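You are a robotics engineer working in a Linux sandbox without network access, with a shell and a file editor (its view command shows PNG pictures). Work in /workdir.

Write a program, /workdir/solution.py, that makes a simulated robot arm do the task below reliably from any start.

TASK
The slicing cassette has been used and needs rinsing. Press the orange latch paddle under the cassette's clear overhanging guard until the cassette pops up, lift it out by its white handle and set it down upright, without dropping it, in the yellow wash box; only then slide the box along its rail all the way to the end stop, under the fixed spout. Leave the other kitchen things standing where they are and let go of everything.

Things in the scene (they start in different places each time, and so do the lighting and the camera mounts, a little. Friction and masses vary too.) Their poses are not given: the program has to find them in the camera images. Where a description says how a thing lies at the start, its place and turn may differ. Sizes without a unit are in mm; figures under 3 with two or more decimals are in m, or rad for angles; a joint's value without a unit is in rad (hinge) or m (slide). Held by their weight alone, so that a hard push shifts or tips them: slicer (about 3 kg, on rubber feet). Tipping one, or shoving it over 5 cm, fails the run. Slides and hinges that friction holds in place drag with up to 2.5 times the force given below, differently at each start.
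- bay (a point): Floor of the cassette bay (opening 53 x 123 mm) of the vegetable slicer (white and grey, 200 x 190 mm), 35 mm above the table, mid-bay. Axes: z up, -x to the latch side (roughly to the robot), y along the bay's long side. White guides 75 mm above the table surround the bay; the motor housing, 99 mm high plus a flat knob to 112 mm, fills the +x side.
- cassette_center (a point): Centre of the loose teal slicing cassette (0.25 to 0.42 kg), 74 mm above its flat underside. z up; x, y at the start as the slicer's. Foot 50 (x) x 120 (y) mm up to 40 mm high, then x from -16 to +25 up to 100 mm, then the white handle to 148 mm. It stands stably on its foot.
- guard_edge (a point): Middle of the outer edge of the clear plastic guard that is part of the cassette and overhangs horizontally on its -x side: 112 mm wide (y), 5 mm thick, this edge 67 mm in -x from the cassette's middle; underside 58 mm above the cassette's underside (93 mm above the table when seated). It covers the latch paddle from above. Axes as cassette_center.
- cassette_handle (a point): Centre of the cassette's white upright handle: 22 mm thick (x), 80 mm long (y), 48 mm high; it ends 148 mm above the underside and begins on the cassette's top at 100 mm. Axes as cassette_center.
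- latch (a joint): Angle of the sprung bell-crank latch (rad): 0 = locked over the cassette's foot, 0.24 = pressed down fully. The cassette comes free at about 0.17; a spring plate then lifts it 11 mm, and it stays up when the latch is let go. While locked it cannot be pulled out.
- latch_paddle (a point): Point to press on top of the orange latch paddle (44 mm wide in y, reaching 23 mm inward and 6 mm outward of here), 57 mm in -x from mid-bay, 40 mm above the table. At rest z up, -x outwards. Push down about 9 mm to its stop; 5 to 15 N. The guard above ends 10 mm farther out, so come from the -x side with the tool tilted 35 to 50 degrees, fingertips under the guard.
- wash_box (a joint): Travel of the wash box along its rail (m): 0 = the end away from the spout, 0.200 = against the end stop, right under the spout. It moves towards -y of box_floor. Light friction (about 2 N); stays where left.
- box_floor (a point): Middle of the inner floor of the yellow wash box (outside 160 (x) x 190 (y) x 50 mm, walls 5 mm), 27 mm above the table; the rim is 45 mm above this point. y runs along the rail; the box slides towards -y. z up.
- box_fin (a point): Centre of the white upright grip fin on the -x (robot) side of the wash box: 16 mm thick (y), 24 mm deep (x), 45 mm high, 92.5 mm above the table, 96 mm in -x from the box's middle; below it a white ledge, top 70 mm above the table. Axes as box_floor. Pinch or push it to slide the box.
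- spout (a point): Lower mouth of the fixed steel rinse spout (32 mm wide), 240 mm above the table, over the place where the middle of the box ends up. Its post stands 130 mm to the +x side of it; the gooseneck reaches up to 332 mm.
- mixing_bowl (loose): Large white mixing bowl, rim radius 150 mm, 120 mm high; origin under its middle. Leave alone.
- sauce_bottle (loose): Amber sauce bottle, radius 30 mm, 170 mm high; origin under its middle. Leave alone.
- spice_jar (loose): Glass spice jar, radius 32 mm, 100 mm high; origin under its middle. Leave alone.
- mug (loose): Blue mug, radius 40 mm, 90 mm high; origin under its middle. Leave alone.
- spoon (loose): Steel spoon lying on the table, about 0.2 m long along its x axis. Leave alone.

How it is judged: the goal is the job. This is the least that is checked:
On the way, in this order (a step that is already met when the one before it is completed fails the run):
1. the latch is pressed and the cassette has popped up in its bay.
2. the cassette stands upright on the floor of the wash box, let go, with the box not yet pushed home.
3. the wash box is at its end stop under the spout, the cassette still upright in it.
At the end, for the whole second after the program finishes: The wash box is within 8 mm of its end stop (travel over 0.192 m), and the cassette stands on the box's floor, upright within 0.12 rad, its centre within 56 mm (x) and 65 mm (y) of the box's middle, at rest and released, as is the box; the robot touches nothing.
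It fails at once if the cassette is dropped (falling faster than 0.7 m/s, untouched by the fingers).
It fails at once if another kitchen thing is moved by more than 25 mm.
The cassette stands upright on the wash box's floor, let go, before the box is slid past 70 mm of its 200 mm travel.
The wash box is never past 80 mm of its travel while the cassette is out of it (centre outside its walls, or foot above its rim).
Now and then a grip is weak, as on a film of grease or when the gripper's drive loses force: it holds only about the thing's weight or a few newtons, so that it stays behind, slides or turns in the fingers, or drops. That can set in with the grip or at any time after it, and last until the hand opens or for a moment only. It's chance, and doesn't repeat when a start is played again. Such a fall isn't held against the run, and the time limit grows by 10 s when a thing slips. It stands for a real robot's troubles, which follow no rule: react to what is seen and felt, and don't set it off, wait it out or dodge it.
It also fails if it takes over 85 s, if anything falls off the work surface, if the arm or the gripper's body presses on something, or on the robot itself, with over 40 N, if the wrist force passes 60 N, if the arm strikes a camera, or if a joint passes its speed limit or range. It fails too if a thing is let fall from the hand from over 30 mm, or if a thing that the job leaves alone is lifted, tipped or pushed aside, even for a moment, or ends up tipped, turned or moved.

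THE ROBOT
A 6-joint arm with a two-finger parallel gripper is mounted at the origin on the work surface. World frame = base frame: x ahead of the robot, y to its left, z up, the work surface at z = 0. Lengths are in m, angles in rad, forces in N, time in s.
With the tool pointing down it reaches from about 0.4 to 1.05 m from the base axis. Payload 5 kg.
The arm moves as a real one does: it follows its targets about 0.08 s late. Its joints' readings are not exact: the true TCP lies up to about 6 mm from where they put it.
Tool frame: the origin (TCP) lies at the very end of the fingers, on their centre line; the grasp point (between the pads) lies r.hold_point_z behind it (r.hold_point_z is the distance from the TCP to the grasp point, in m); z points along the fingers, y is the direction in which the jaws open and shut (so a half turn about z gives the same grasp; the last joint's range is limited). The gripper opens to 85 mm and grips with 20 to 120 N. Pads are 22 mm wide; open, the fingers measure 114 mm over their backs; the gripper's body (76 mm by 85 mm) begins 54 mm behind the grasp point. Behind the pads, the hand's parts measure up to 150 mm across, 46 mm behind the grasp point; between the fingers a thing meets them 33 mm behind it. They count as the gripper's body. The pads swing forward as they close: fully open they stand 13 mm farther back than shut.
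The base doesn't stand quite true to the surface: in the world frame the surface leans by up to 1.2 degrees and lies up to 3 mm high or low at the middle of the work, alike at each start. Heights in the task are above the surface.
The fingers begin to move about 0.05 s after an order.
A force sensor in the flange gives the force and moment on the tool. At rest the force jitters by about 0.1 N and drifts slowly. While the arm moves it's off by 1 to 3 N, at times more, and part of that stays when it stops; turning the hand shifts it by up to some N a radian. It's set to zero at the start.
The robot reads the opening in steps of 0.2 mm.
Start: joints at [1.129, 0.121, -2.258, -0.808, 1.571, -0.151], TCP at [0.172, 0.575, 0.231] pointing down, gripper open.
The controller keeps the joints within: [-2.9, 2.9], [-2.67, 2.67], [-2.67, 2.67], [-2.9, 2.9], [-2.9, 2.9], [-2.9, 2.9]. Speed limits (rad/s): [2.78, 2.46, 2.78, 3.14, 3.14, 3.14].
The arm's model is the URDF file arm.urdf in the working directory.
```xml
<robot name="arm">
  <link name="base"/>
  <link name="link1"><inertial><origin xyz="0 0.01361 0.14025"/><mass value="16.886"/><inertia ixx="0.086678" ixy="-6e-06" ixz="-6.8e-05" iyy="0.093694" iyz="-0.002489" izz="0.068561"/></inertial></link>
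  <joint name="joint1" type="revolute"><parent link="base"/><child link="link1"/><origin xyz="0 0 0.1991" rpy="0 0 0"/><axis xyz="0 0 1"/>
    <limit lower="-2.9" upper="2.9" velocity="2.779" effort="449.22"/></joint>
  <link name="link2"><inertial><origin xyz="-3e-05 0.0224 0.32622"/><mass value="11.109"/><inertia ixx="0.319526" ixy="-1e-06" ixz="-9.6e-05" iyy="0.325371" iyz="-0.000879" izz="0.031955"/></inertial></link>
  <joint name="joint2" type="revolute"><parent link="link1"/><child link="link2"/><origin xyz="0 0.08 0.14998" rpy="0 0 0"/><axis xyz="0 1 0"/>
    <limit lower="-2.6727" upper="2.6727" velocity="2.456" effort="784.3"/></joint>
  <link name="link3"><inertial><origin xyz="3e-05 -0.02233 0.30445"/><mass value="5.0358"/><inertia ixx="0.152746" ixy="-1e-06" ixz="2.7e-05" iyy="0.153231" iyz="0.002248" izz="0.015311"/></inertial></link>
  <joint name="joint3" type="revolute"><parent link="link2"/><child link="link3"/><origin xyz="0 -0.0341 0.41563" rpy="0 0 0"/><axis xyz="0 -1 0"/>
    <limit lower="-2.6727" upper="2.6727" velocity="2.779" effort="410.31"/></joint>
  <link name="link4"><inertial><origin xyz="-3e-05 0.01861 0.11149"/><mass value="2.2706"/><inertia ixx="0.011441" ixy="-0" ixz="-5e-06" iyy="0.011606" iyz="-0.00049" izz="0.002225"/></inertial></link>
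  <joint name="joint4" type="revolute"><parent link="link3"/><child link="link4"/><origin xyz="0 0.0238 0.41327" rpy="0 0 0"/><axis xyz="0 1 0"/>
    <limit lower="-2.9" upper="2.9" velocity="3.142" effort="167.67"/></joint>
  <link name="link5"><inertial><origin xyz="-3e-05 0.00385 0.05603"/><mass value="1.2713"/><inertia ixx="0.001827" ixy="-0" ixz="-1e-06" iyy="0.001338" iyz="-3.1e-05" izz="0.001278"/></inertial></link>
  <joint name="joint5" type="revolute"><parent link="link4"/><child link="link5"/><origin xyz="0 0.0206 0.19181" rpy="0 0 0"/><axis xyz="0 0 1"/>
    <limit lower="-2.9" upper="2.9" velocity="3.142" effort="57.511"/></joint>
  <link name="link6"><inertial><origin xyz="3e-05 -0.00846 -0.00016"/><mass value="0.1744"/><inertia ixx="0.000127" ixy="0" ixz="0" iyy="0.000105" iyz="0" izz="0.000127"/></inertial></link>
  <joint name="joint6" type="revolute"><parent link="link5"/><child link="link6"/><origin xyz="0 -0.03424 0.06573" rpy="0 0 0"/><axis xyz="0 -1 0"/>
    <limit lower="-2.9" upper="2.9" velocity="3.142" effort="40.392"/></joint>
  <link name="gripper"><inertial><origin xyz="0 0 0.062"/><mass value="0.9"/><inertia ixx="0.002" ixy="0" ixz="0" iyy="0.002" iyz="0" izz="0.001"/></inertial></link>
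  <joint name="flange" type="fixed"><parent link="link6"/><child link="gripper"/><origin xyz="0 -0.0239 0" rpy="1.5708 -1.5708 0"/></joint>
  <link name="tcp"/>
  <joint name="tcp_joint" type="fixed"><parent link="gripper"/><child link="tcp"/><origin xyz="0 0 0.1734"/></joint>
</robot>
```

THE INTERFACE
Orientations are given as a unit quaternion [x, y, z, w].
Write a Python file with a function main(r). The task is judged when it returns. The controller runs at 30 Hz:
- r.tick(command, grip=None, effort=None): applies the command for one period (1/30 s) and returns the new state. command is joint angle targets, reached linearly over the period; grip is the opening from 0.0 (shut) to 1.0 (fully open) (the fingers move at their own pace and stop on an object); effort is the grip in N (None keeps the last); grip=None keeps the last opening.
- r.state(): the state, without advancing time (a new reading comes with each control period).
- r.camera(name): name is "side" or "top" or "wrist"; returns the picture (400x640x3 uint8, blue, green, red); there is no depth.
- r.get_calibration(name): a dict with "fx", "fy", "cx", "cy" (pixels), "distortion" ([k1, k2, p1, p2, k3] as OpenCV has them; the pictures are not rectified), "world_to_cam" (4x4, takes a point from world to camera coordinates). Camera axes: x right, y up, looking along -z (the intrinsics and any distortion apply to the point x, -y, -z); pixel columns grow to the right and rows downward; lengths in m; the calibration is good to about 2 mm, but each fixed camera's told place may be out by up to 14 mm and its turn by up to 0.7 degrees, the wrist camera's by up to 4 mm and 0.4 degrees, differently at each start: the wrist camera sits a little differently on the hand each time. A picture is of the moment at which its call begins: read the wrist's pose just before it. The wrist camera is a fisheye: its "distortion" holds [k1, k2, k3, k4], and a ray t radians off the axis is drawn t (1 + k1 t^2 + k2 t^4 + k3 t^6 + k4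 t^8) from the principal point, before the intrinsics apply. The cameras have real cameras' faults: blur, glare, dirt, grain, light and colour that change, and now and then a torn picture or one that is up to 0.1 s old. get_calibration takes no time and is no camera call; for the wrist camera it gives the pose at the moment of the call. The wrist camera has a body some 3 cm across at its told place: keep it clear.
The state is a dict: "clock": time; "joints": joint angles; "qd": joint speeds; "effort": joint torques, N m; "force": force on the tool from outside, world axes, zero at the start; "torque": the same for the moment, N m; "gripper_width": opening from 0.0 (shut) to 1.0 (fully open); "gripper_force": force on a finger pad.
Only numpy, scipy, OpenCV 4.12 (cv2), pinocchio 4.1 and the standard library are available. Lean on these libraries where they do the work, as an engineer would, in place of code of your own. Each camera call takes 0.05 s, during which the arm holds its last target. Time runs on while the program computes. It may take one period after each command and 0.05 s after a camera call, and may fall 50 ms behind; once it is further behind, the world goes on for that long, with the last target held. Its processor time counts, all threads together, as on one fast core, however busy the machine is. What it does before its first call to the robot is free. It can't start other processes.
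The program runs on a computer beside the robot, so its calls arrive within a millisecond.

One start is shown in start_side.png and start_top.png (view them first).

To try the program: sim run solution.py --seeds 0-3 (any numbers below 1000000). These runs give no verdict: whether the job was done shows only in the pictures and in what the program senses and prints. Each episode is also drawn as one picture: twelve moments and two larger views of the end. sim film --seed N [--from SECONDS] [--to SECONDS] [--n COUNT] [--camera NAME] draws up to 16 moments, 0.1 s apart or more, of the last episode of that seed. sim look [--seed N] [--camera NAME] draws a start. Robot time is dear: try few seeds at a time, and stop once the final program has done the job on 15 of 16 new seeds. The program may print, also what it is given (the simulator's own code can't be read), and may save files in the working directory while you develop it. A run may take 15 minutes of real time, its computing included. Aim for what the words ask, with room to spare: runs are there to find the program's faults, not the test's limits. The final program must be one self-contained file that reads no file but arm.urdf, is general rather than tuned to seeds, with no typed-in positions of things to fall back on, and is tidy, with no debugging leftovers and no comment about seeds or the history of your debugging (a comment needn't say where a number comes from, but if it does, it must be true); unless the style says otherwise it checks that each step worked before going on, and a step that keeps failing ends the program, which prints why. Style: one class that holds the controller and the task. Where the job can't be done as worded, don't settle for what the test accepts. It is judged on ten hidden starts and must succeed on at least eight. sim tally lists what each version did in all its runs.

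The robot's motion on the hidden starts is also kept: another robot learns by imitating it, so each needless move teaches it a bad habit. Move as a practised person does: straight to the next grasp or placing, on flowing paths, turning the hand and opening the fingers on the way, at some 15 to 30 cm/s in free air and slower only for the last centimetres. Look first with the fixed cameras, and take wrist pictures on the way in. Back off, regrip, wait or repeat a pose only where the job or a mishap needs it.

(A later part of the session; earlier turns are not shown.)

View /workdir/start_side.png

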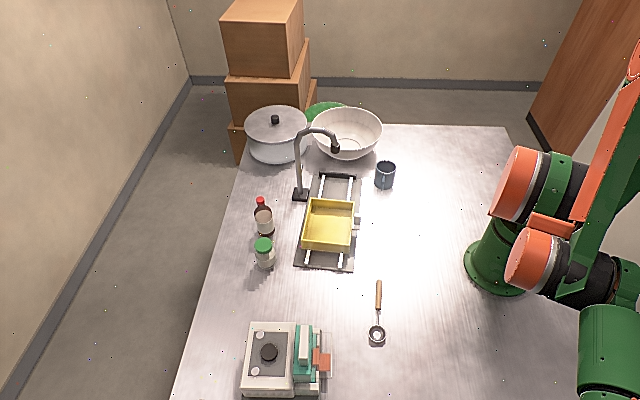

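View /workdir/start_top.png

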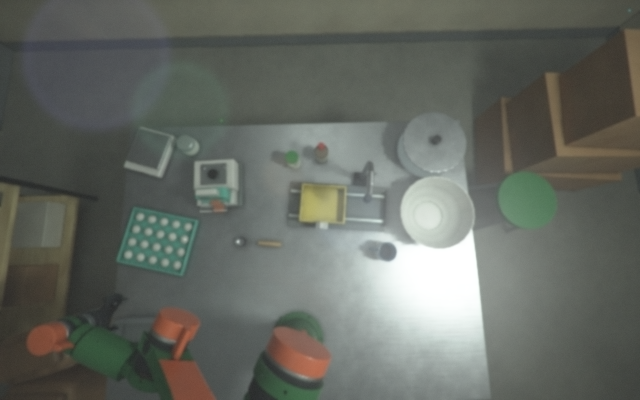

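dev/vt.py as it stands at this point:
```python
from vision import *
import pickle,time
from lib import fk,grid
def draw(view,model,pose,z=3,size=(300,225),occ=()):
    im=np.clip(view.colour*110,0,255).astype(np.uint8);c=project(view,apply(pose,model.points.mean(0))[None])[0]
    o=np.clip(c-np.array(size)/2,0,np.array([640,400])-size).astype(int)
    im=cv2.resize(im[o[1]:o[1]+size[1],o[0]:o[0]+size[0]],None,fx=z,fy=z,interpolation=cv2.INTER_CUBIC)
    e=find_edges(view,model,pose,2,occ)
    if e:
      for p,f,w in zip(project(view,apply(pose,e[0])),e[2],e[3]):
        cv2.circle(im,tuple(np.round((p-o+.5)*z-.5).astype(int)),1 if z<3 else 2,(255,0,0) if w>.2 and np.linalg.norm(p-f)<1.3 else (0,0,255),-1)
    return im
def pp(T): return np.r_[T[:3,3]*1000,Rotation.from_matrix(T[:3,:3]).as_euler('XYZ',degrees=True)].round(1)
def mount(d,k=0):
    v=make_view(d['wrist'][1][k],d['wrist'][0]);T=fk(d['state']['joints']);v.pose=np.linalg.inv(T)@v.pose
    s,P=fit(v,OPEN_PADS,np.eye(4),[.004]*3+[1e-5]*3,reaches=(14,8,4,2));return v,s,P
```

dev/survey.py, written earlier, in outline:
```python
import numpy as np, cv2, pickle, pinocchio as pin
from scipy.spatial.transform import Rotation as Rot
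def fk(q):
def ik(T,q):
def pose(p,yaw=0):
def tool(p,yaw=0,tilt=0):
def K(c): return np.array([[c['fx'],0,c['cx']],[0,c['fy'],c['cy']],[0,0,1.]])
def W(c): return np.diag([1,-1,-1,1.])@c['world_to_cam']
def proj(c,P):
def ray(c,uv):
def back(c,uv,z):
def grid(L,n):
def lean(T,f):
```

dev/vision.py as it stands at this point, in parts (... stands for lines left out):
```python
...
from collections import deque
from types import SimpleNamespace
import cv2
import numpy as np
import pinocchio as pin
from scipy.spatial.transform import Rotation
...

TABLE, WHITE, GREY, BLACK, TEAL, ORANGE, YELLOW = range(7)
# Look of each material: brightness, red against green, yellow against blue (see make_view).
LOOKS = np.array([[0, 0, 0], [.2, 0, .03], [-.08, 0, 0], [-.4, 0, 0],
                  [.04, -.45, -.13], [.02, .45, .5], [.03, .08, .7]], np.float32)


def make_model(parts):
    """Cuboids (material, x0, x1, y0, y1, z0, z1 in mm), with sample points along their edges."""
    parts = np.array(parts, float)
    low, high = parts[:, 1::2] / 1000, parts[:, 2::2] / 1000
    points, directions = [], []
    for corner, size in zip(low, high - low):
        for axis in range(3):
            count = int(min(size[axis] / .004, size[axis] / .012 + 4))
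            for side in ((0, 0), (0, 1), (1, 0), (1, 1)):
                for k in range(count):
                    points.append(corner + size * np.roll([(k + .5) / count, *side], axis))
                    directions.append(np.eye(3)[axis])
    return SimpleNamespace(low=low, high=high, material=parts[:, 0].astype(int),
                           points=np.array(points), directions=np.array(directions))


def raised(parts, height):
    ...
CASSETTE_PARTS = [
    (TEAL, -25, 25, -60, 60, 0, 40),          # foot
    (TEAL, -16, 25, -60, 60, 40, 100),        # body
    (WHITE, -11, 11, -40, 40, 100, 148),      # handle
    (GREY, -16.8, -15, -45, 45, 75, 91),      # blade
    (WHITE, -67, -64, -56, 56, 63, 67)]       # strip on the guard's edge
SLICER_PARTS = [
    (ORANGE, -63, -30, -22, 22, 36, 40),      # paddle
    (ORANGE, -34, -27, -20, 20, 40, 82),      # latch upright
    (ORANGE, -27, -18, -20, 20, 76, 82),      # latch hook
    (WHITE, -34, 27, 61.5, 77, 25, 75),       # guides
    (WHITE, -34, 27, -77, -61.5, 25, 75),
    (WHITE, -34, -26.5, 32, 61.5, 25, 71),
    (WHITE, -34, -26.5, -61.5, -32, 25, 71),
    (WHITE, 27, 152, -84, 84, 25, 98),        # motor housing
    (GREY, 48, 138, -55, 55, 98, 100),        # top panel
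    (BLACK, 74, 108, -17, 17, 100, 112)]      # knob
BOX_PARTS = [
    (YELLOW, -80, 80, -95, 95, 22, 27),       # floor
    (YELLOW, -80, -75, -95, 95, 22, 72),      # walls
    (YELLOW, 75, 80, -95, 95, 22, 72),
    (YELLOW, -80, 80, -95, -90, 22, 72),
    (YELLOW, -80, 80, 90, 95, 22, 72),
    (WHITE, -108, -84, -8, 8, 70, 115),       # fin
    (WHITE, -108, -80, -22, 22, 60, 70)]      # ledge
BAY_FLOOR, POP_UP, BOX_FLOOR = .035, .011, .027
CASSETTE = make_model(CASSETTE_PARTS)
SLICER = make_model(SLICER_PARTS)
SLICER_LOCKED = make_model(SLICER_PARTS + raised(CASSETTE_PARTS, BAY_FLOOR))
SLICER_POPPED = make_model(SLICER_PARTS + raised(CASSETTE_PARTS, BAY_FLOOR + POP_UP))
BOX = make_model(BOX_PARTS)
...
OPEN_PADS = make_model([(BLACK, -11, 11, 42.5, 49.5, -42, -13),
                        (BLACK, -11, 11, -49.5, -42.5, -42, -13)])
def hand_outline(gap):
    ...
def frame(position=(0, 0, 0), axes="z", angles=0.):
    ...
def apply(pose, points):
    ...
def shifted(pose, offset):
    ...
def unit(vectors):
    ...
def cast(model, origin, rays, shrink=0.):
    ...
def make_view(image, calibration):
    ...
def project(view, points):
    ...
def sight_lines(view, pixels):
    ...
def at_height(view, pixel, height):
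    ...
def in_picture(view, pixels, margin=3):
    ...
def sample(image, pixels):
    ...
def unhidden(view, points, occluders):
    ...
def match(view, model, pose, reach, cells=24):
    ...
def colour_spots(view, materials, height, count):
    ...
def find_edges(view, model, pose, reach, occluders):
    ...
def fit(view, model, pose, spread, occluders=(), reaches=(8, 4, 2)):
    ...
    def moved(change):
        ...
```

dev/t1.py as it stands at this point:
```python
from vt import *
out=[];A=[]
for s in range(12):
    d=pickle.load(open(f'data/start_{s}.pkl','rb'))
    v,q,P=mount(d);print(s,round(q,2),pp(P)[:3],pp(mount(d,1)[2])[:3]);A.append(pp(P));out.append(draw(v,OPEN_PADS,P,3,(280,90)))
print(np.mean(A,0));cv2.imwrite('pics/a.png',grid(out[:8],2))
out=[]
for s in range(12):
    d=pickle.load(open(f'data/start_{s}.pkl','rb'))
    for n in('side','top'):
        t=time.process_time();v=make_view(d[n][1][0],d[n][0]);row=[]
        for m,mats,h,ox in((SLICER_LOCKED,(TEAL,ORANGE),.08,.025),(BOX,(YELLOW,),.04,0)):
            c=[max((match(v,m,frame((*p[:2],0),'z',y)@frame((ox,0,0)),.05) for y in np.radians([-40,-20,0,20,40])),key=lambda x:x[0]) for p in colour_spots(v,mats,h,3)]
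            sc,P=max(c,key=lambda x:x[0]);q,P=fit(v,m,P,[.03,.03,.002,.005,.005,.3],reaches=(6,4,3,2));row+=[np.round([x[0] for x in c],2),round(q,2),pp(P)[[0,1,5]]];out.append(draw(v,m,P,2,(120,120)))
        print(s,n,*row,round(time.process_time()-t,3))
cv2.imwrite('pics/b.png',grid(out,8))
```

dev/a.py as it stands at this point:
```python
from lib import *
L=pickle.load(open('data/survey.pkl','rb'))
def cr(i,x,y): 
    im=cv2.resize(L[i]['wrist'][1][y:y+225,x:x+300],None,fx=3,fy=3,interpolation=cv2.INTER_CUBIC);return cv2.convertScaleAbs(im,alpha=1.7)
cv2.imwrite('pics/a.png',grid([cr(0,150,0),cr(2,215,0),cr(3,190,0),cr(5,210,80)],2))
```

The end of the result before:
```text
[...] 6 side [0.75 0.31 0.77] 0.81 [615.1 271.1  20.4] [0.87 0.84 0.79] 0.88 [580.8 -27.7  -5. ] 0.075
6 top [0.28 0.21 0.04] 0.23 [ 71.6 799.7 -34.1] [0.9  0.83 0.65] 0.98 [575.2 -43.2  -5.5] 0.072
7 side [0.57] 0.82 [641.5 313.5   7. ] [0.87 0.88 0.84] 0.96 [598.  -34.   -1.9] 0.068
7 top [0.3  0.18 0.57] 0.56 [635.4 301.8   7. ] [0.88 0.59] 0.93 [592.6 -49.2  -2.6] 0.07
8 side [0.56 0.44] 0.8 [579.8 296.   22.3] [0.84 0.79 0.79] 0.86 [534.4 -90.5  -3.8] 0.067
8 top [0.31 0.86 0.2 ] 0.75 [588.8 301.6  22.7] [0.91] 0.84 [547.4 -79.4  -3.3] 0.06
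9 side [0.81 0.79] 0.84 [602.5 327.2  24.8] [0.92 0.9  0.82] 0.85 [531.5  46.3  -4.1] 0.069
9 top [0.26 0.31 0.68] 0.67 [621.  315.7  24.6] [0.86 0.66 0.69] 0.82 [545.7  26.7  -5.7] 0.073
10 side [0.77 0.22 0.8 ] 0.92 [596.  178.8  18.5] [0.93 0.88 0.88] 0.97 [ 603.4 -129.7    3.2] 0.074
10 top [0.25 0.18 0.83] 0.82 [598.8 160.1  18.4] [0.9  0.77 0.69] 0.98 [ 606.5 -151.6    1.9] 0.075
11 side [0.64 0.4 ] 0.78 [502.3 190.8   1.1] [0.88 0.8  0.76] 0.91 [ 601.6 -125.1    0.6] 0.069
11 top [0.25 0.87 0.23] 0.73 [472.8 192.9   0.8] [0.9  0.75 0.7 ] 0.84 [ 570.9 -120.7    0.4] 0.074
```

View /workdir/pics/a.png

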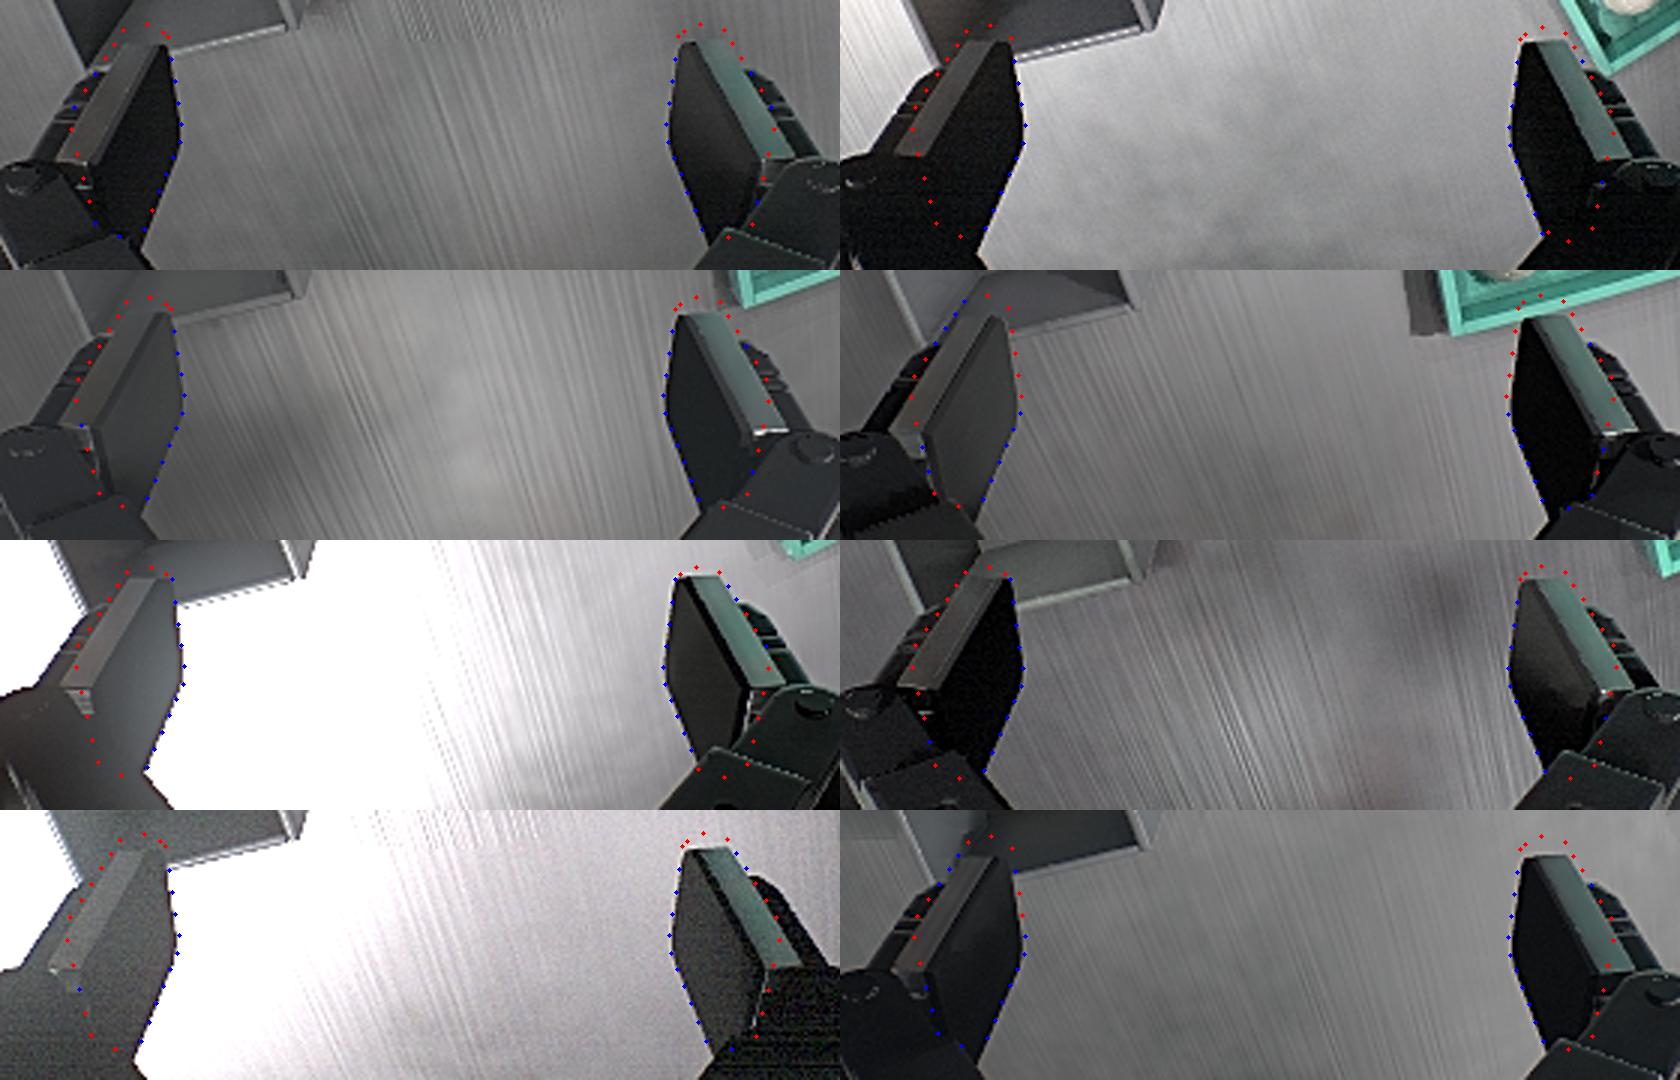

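```bash
cd /workdir; python3 - <<'E'
s=open('dev/vision.py').read()
s=s.replace('def make_model(parts):','def make_model(parts, spacing=.004):').replace("int(min(size[axis] / .004, size[axis] / .012 + 4))","int(min(size[axis] / spacing, size[axis] / spacing / 3 + 4))")
open('dev/vision.py','w').write(s)
E
cat > dev/t2.py <<'E'
import vt
from vt import *
D=[pickle.load(open(f'data/start_{s}.pkl','rb')) for s in range(12)]
for hw in (9,9.5,10,10.5,11):
  for yo in (48.5,49.2,50):
    vt.OPEN_PADS=make_model([(BLACK,-hw,hw,42.5,yo,-36,-13),(BLACK,-hw,hw,-yo,-42.5,-36,-13)],.0012)
    R=[mount(d) for d in D];A=np.array([pp(r[2])[:3] for r in R]);print(hw,yo,np.mean([r[1] for r in R]).round(3),A.mean(0),A.std(0),A[1],np.linalg.norm(A,axis=1).max())
# hand-eye from survey
from scipy.optimize import least_squares as ls
L=pickle.load(open('data/survey.pkl','rb'));out=[];E=[]
for i in range(8):
    v=make_view(L[i]['wrist'][1],L[i]['wrist'][0]);T=fk(L[i]['state']['joints']);occ=[(hand_outline(.085*L[i]['state']['gripper_width']),T)]
    t=time.process_time();s,P=match(v,SLICER_LOCKED,frame((.627,.254,0),'z',.38),.03);q,P=fit(v,SLICER_LOCKED,P,[.02,.02,.01,.02,.02,.1],occ);print(i,round(s,2),round(q,2),pp(P),time.process_time()-t)
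    out.append(draw(v,SLICER_LOCKED,P,occ=occ));E.append((v,T,v.pose.copy(),find_edges(v,SLICER_LOCKED,P,2,occ)))
def res(x):
    r=[]
    for v,T,p0,e in E:
        v.pose=T@frame(x[6:9],'xyz',x[9:12])@np.linalg.inv(T)@p0
        r.append(((project(v,apply(frame(x[:3],'XYZ',x[3:6]),e[0]))-e[2])*e[1]).sum(1)*e[3])
    return np.concatenate(r)
o=ls(res,[.63,.25,0,0,0,.37]+[0]*6,loss='soft_l1');print(o.x[:3]*1e3,np.degrees(o.x[3:6]),o.x[6:9]*1e3,np.degrees(o.x[9:]),o.fun.std())
cv2.imwrite('pics/a.png',grid([out[i] for i in(0,2,3,5)],2))
E
OMP_NUM_THREADS=1 python3 dev/t2.py
```

View /workdir/pics/a.png

```text
9 48.5 0.465 [-3.7     0.0833 -1.9917] [1.7311 1.3837 1.4086] [-3.9 -2.5 -2.5] 6.818357573492313
9 49.2 0.465 [-2.8417  0.0417 -2.35  ] [1.9311 1.3345 1.6721] [-3.  -2.5 -2.3] 6.640783086353596
9 50 0.48 [-2.0417  0.0167 -2.0833] [1.7246 1.4011 1.7554] [-2.8 -2.5 -2. ] 6.0835844697020525
9.5 48.5 0.434 [-3.0333  0.0833 -1.9417] [1.9627 1.3825 1.3949] [-2.5 -2.5 -2.6] 7.322567855609123
9.5 49.2 0.487 [-1.575   0.0417 -2.1417] [1.6769 1.4145 1.9151] [-2.3 -2.6 -2. ] 6.071243694664216
9.5 50 0.509 [-1.4417  0.05   -1.8   ] [1.7275 1.4056 1.793 ] [-2.1 -2.5 -2. ] 5.746303159423456
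10 48.5 0.498 [-1.1833  0.0417 -2.125 ] [1.6232 1.3907 1.5352] [-1.9 -2.5 -2.6] 4.605431575867782
10 49.2 0.507 [-1.1583  0.0583 -2.1   ] [1.6337 1.4068 1.6975] [-2.  -2.5 -2.4] 5.27825728815866
10 50 0.549 [-1.1667  0.0333 -2.1333] [1.66   1.4355 1.7764] [-2.  -2.6 -2.3] 5.27825728815866
10.5 48.5 0.503 [-0.8917  0.0583 -2.5583] [1.6168 1.4209 1.4885] [-1.8 -2.5 -3.1] 4.972926703662543
10.5 49.2 0.533 [-0.8667  0.075  -2.7583] [1.6162 1.3959 1.6409] [-1.7 -2.4 -3.1] 5.449770637375485
10.5 50 0.569 [-0.9333 -0.0167 -2.675 ] [1.7109 1.4223 1.7898] [-1.8 -2.5 -2.9] 5.361902647381805
11 48.5 0.47 [-0.325   0.05   -2.7583] [1.6937 1.4039 1.594 ] [-1.3 -2.5 -3.4] 5.048762224545735
11 49.2 0.495 [-0.375   0.0167 -2.9917] [1.7307 1.4147 1.831 ] [-1.2 -2.5 -3.3] 5.58121850495033
11 50 0.495 [-0.4583 -0.0167 -2.6833] [1.815  1.4106 1.9043] [-0.9 -2.5 -2.7] 5.308483775994799
0 0.86 0.8 [632.9 253.1  -8.1  -0.   -0.2  21.4] 0.012274936000000292
1 0.92 0.81 [630.2 251.8  -6.3  -0.5   0.8  21.6] 0.010561923000000029
2 0.89 0.73 [631.  250.7  -5.   -0.3   0.   21.9] 0.009489653000000153
3 0.73 0.85 [632.2 251.1  -4.2  -0.   -0.2  21.9] 0.009007953000000235
4 0.65 0.84 [632.  252.6  -4.4  -0.3   0.1  21.5] 0.01410483600000001
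5 0.67 0.84 [633.3 247.8  -4.2  -0.1  -0.1  21.7] 0.008296323000000161
6 0.63 0.94 [632.9 248.1  -3.6  -0.3  -0.3  21.2] 0.007382433000000077
7 0.82 0.84 [633.  247.5  -3.8  -0.6  -0.3  21.4] 0.00829529299999976
[635.4451 250.4792  -6.1723] [-0.3287 -0.0861 21.7629] [2.4407 3.2163 1.6612] [ 0.0303 -0.095  -0.1651] 0.8704815247982891
```

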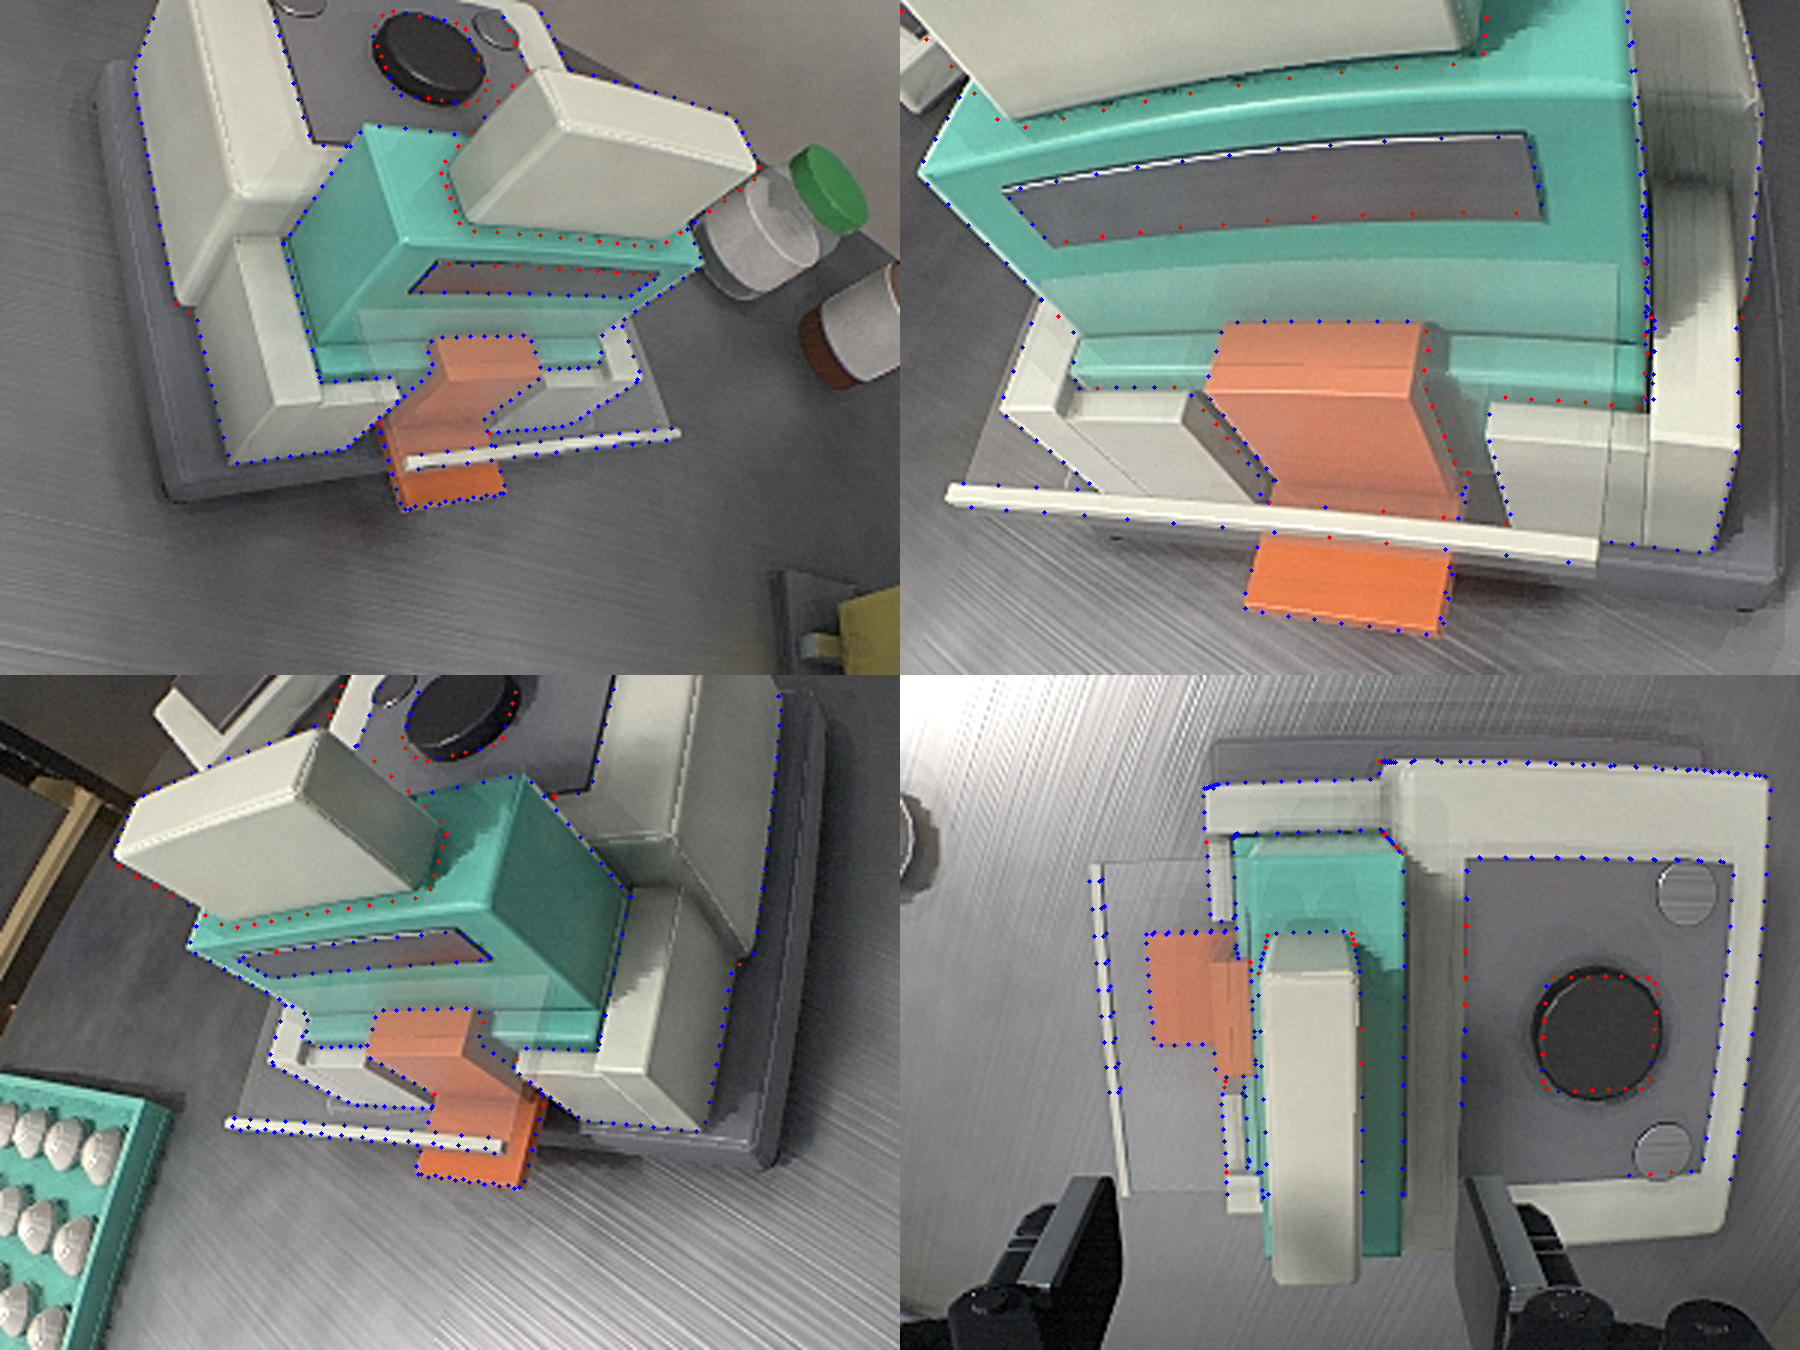

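```bash
cd /workdir; mkdir -p data/looks; time (for s in $(seq 100 159); do sim look --seed $s >/dev/null; mv pics/look_$s.png data/looks/; done)
cat > dev/t3.py <<'E'
from vt import *
import glob
C=[pickle.load(open(f'data/start_{s}.pkl','rb'))['side'][0] for s in range(12)]
Ts=np.array([np.linalg.inv(c['world_to_cam']) for c in C]);T=Ts.mean(0);T[:3,:3]=Rotation.from_matrix(Ts[:,:3,:3]).mean().as_matrix();c=dict(C[0],world_to_cam=np.linalg.inv(T))
out=[];A=[]
for f in sorted(glob.glob('data/looks/*')):
    v=make_view(cv2.imread(f),c);row=[]
    for m,mats,h,ox in((SLICER_LOCKED,(TEAL,ORANGE),.08,.025),(BOX,(YELLOW,),.04,0)):
        k=[match(v,m,frame((*p[:2],0),'z',y)@frame((ox,0,0)),.05) for y in np.radians([-40,-20,0,20,40]) for p in colour_spots(v,mats,h,3)]
        if not k: row+=[0]*5;continue
        sc,P=max(k,key=lambda x:x[0]);q,P=fit(v,m,P,[.03,.03,.002,.005,.005,.3],reaches=(6,4,3,2));row+=[sc,q,*pp(P)[[0,1,5]]]
    A.append(row)
    if min(row[0],row[1],row[5],row[6])<.55:print(f,np.round(row,2))
    X,Y=np.meshgrid(np.arange(.3,-.3,-.004),np.arange(-.45,.5,.004));px=project(v,apply(P,np.c_[X.ravel(),Y.ravel(),0*X.ravel()+.09])).reshape(*X.shape,2)
    im=np.clip(sample(v.colour,px)*100,0,255).astype(np.uint8);cv2.rectangle(im,(90,59),(108,66),(0,0,255));out.append(im)
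A=np.array(A);print(A.min(0),A.max(0),sep='\n');print(np.sort(np.hypot(A[:,2],A[:,3]))[:8],np.argsort(np.hypot(A[:,2],A[:,3]))[:8]+100,np.sort(np.hypot(A[:,7],A[:,8]))[:8],np.argsort(np.hypot(A[:,7],A[:,8]))[:8]+100);print(A[np.argsort(np.hypot(A[:,2],A[:,3]))[:8],2:5])
cv2.imwrite('pics/a.png',grid(out,12))
E
OMP_NUM_THREADS=1 python3 dev/t3.py
```

View /workdir/pics/a.png

```text
mv: cannot stat 'pics/look_100.png': No such file or directory
mv: cannot stat 'pics/look_101.png': No such file or directory
mv: cannot stat 'pics/look_102.png': No such file or directory
mv: cannot stat 'pics/look_103.png': No such file or directory
mv: cannot stat 'pics/look_104.png': No such file or directory
mv: cannot stat 'pics/look_105.png': No such file or directory
mv: cannot stat 'pics/look_106.png': No such file or directory
mv: cannot stat 'pics/look_107.png': No such file or directory
mv: cannot stat 'pics/look_108.png': No such file or directory
mv: cannot stat 'pics/look_109.png': No such file or directory
mv: cannot stat 'pics/look_110.png': No such file or directory
mv: cannot stat 'pics/look_111.png': No such file or directory
mv: cannot stat 'pics/look_112.png': No such file or directory
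mv: cannot stat 'pics/look_113.png': No such file or directory
mv: cannot stat 'pics/look_114.png': No such file or directory
mv: cannot stat 'pics/look_115.png': No such file or directory
mv: cannot stat 'pics/look_116.png': No such file or directory
mv: cannot stat 'pics/look_117.png': No such file or directory
mv: cannot stat 'pics/look_118.png': No such file or directory
mv: cannot stat 'pics/look_119.png': No such file or directory
mv: cannot stat 'pics/look_120.png': No such file or directory
mv: cannot stat 'pics/look_121.png': No such file or directory
mv: cannot stat 'pics/look_122.png': No such file or directory
mv: cannot stat 'pics/look_123.png': No such file or directory
mv: cannot stat 'pics/look_124.png': No such file or directory
mv: cannot stat 'pics/look_125.png': No such file or directory
mv: cannot stat 'pics/look_126.png': No such file or directory
mv: cannot stat 'pics/look_127.png': No such file or directory
mv: cannot stat 'pics/look_128.png': No such file or directory
mv: cannot stat 'pics/look_129.png': No such file or directory
mv: cannot stat 'pics/look_130.png': No such file or directory
mv: cannot stat 'pics/look_131.png': No such file or directory
mv: cannot stat 'pics/look_132.png': No such file or directory
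mv: cannot stat 'pics/look_133.png': No such file or directory
mv: cannot stat 'pics/look_134.png': No such file or directory
mv: cannot stat 'pics/look_135.png': No such file or directory
mv: cannot stat 'pics/look_136.png': No such file or directory
mv: cannot stat 'pics/look_137.png': No such file or directory
mv: cannot stat 'pics/look_138.png': No such file or directory
mv: cannot stat 'pics/look_139.png': No such file or directory
mv: cannot stat 'pics/look_140.png': No such file or directory
mv: cannot stat 'pics/look_141.png': No such file or directory
mv: cannot stat 'pics/look_142.png': No such file or directory
mv: cannot stat 'pics/look_143.png': No such file or directory
mv: cannot stat 'pics/look_144.png': No such file or directory
mv: cannot stat 'pics/look_145.png': No such file or directory
mv: cannot stat 'pics/look_146.png': No such file or directory
mv: cannot stat 'pics/look_147.png': No such file or directory
mv: cannot stat 'pics/look_148.png': No such file or directory
mv: cannot stat 'pics/look_149.png': No such file or directory
mv: cannot stat 'pics/look_150.png': No such file or directory
mv: cannot stat 'pics/look_151.png': No such file or directory
mv: cannot stat 'pics/look_152.png': No such file or directory
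mv: cannot stat 'pics/look_153.png': No such file or directory
mv: cannot stat 'pics/look_154.png': No such file or directory
mv: cannot stat 'pics/look_155.png': No such file or directory
mv: cannot stat 'pics/look_156.png': No such file or directory
mv: cannot stat 'pics/look_157.png': No such file or directory
mv: cannot stat 'pics/look_158.png': No such file or directory
mv: cannot stat 'pics/look_159.png': No such file or directory

real	2m17.966s
user	0m1.830s
sys	0m0.527s
Traceback (most recent call last):
  File "/workdir/dev/t3.py", line 16, in <module>
    A=np.array(A);print(A.min(0),A.max(0),sep='\n');print(np.sort(np.hypot(A[:,2],A[:,3]))[:8],np.argsort(np.hypot(A[:,2],A[:,3]))[:8]+100,np.sort(np.hypot(A[:,7],A[:,8]))[:8],np.argsort(np.hypot(A[:,7],A[:,8]))[:8]+100);print(A[np.argsort(np.hypot(A[:,2],A[:,3]))[:8],2:5])
                        ~~~~~^^^
ValueError: zero-size array to reduction operation minimum which has no identity
```

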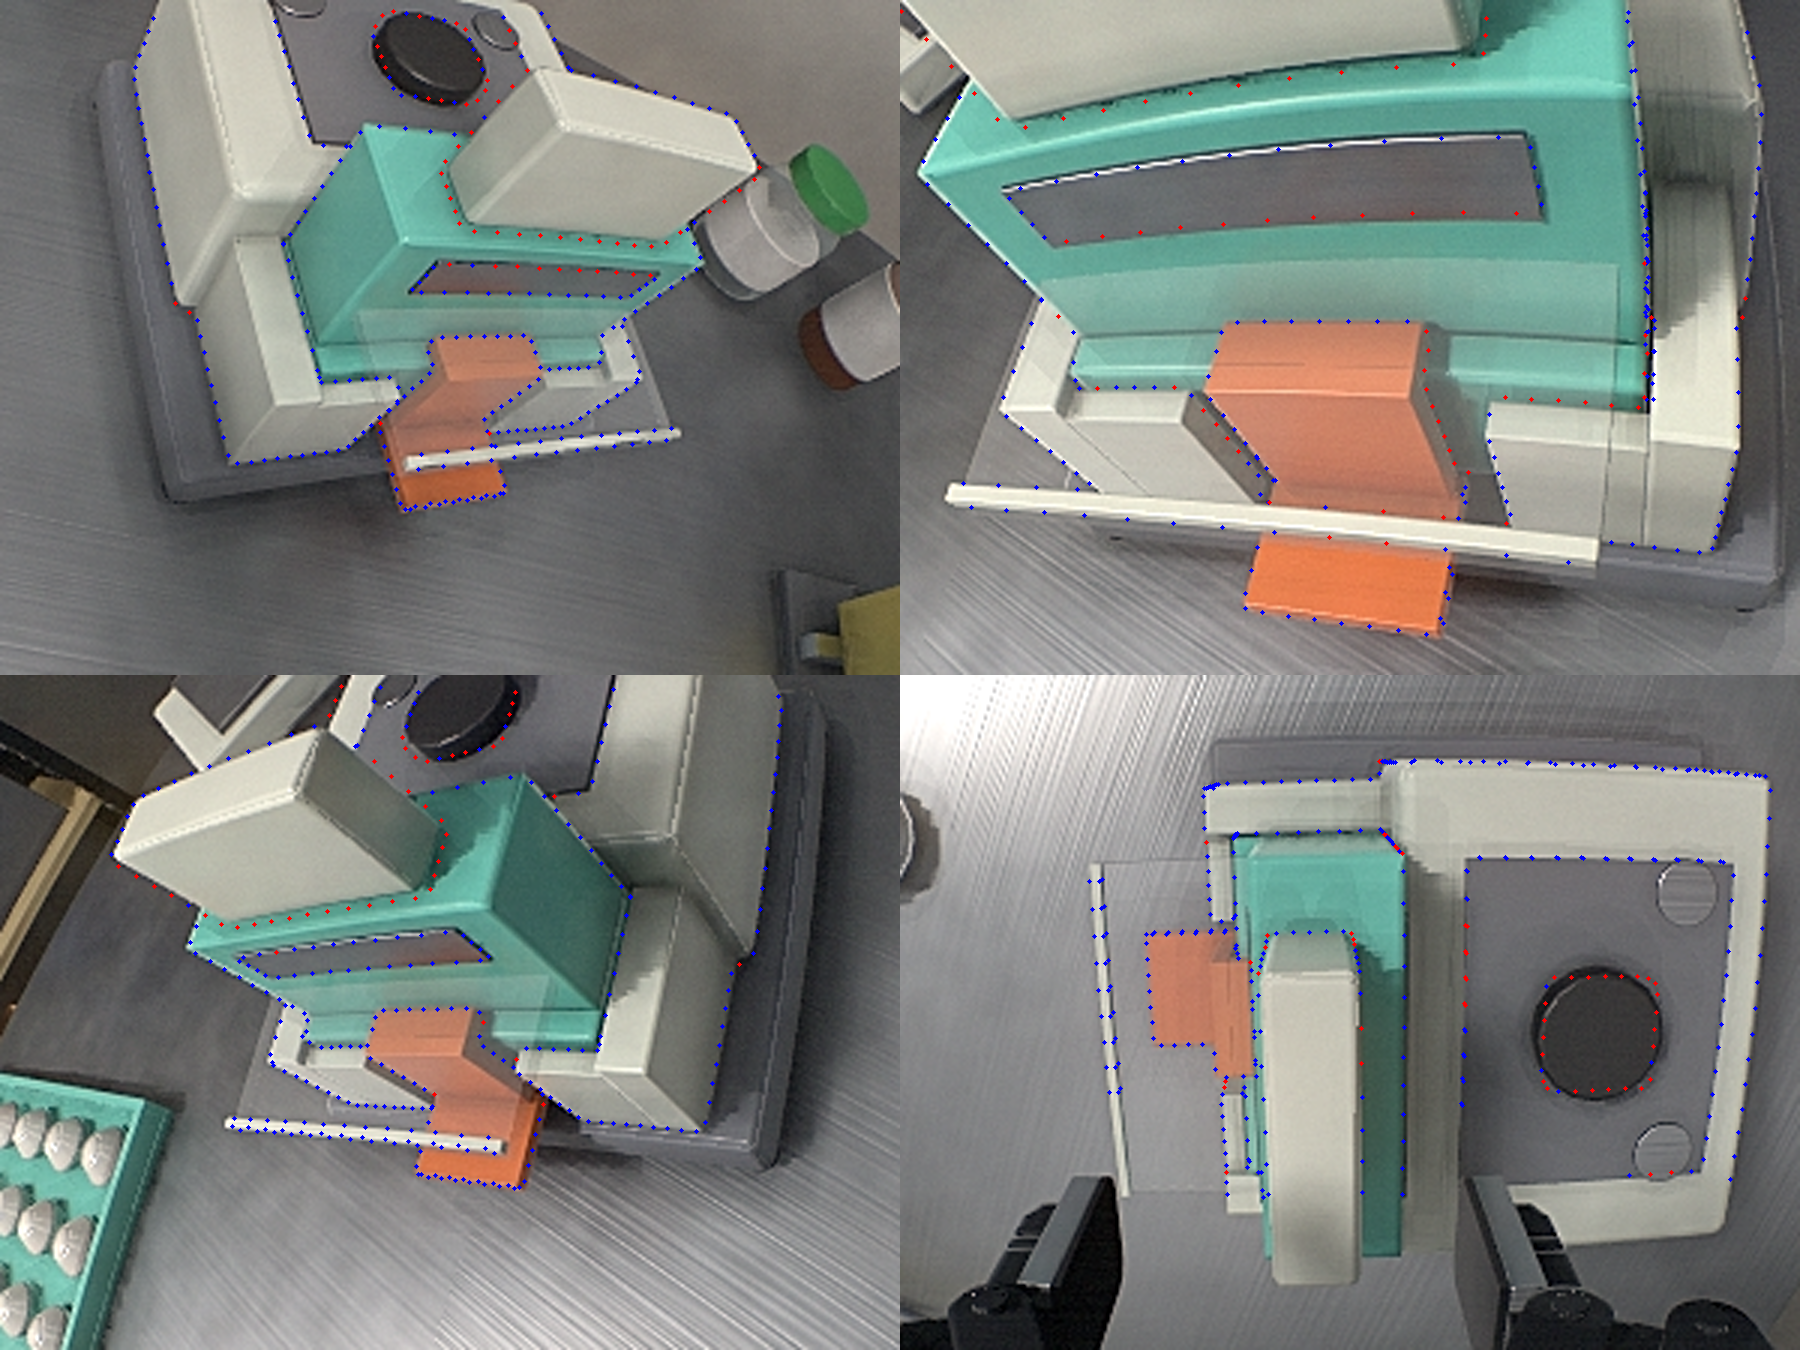

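```bash
cd /workdir; s=100; for f in $(ls pics/look_*.png | sort -V | tail -60); do mv $f data/looks/look_$s.png; s=$((s+1)); done; ls pics; OMP_NUM_THREADS=1 python3 dev/t3.py
```

View /workdir/pics/a.png

```text
a.png
b.png
c.png
film_16_1.png
look_1.png
look_2.png
look_3.png
data/looks/look_101.png [   0.36    0.78  538.1   186.2    15.6     0.82    0.82  509.4  -154.2     1.4 ]
data/looks/look_102.png [  0.44   0.69 513.4  232.4   20.5    0.83   0.86 573.2  -73.6    2.  ]
data/looks/look_104.png [  0.48   0.74 536.6  245.5   29.1    0.63   0.78 584.1  -23.1    5.5 ]
data/looks/look_109.png [  0.42   0.7  503.5  336.4   11.9    0.79   0.73 537.3   -4.8    2.9 ]
data/looks/look_110.png [  0.52   0.77 532.3  286.5    0.4    0.58   0.82 634.2  -26.4    2.5 ]
data/looks/look_114.png [   0.      0.      0.      0.      0.      0.89    0.98  633.7  -138.4    -6.2 ]
data/looks/look_120.png [   0.51    0.16  795.6  -166.3   -50.4     0.87    0.91  610.5  -170.1     0.2 ]
data/looks/look_123.png [   0.      0.      0.      0.      0.      0.91    0.99  516.8  -207.6    -2.4 ]
data/looks/look_124.png [   0.54    0.77  545.9   329.7    21.4     0.71    0.7   510.   -111.9    -5.1 ]
data/looks/look_134.png [  0.51   0.83 547.8  169.5   23.4    0.68   0.82 600.5  -97.9    0.  ]
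data/looks/look_138.png [  0.    0.    0.    0.    0.    0.9   1.  588.5 -60.5  -1.6]
data/looks/look_140.png [  0.     0.     0.     0.     0.     0.83   0.96 638.   -58.2    7.  ]
data/looks/look_147.png [  0.51   0.71 549.6  275.    15.8    0.65   0.89 652.    -7.3   -4.9 ]
data/looks/look_148.png [  0.54   0.84 591.4  327.5   17.3    0.84   0.82 564.6  -82.8    4.9 ]
data/looks/look_149.png [   0.42    0.45  581.1   285.     11.2     0.69    0.64  572.6  -113.5     0.1 ]
data/looks/look_152.png [  0.52   0.72 612.4  298.7   10.8    0.87   0.89 663.5  -74.4   -0.  ]
data/looks/look_154.png [   0.53    0.75  594.7   204.1     3.8     0.67    0.67  573.9  -143.1     4.5 ]
data/looks/look_155.png [   0.52    0.74  638.8   328.9    19.4     0.85    0.98  668.   -111.9     4.7 ]
data/looks/look_159.png [   0.27    0.1   592.4  -771.5   -31.4     0.88    0.91  624.8   -65.5    -4.6 ]
[   0.        0.        0.     -771.5     -50.4       0.5836    0.6393  475.2    -218.1      -8.2   ]
[  0.8898   0.9338 795.6    403.9     29.1      0.926    1.     712.4     44.7      7.    ]
[  0.       0.       0.       0.     559.7306 563.5506 568.8916 569.405 ] [114 123 140 138 137 102 113 101] [522.1318 522.8601 529.9957 532.2274 532.5853 537.3214 539.2702 544.4381] [124 115 156 101 158 109 107 141]
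[[  0.    0.    0. ]
 [  0.    0.    0. ]
 [  0.    0.    0. ]
 [  0.    0.    0. ]
 [518.6 210.6   3.7]
 [513.4 232.4  20.5]
 [534.9 193.7  14.7]
 [538.1 186.2  15.6]]
```

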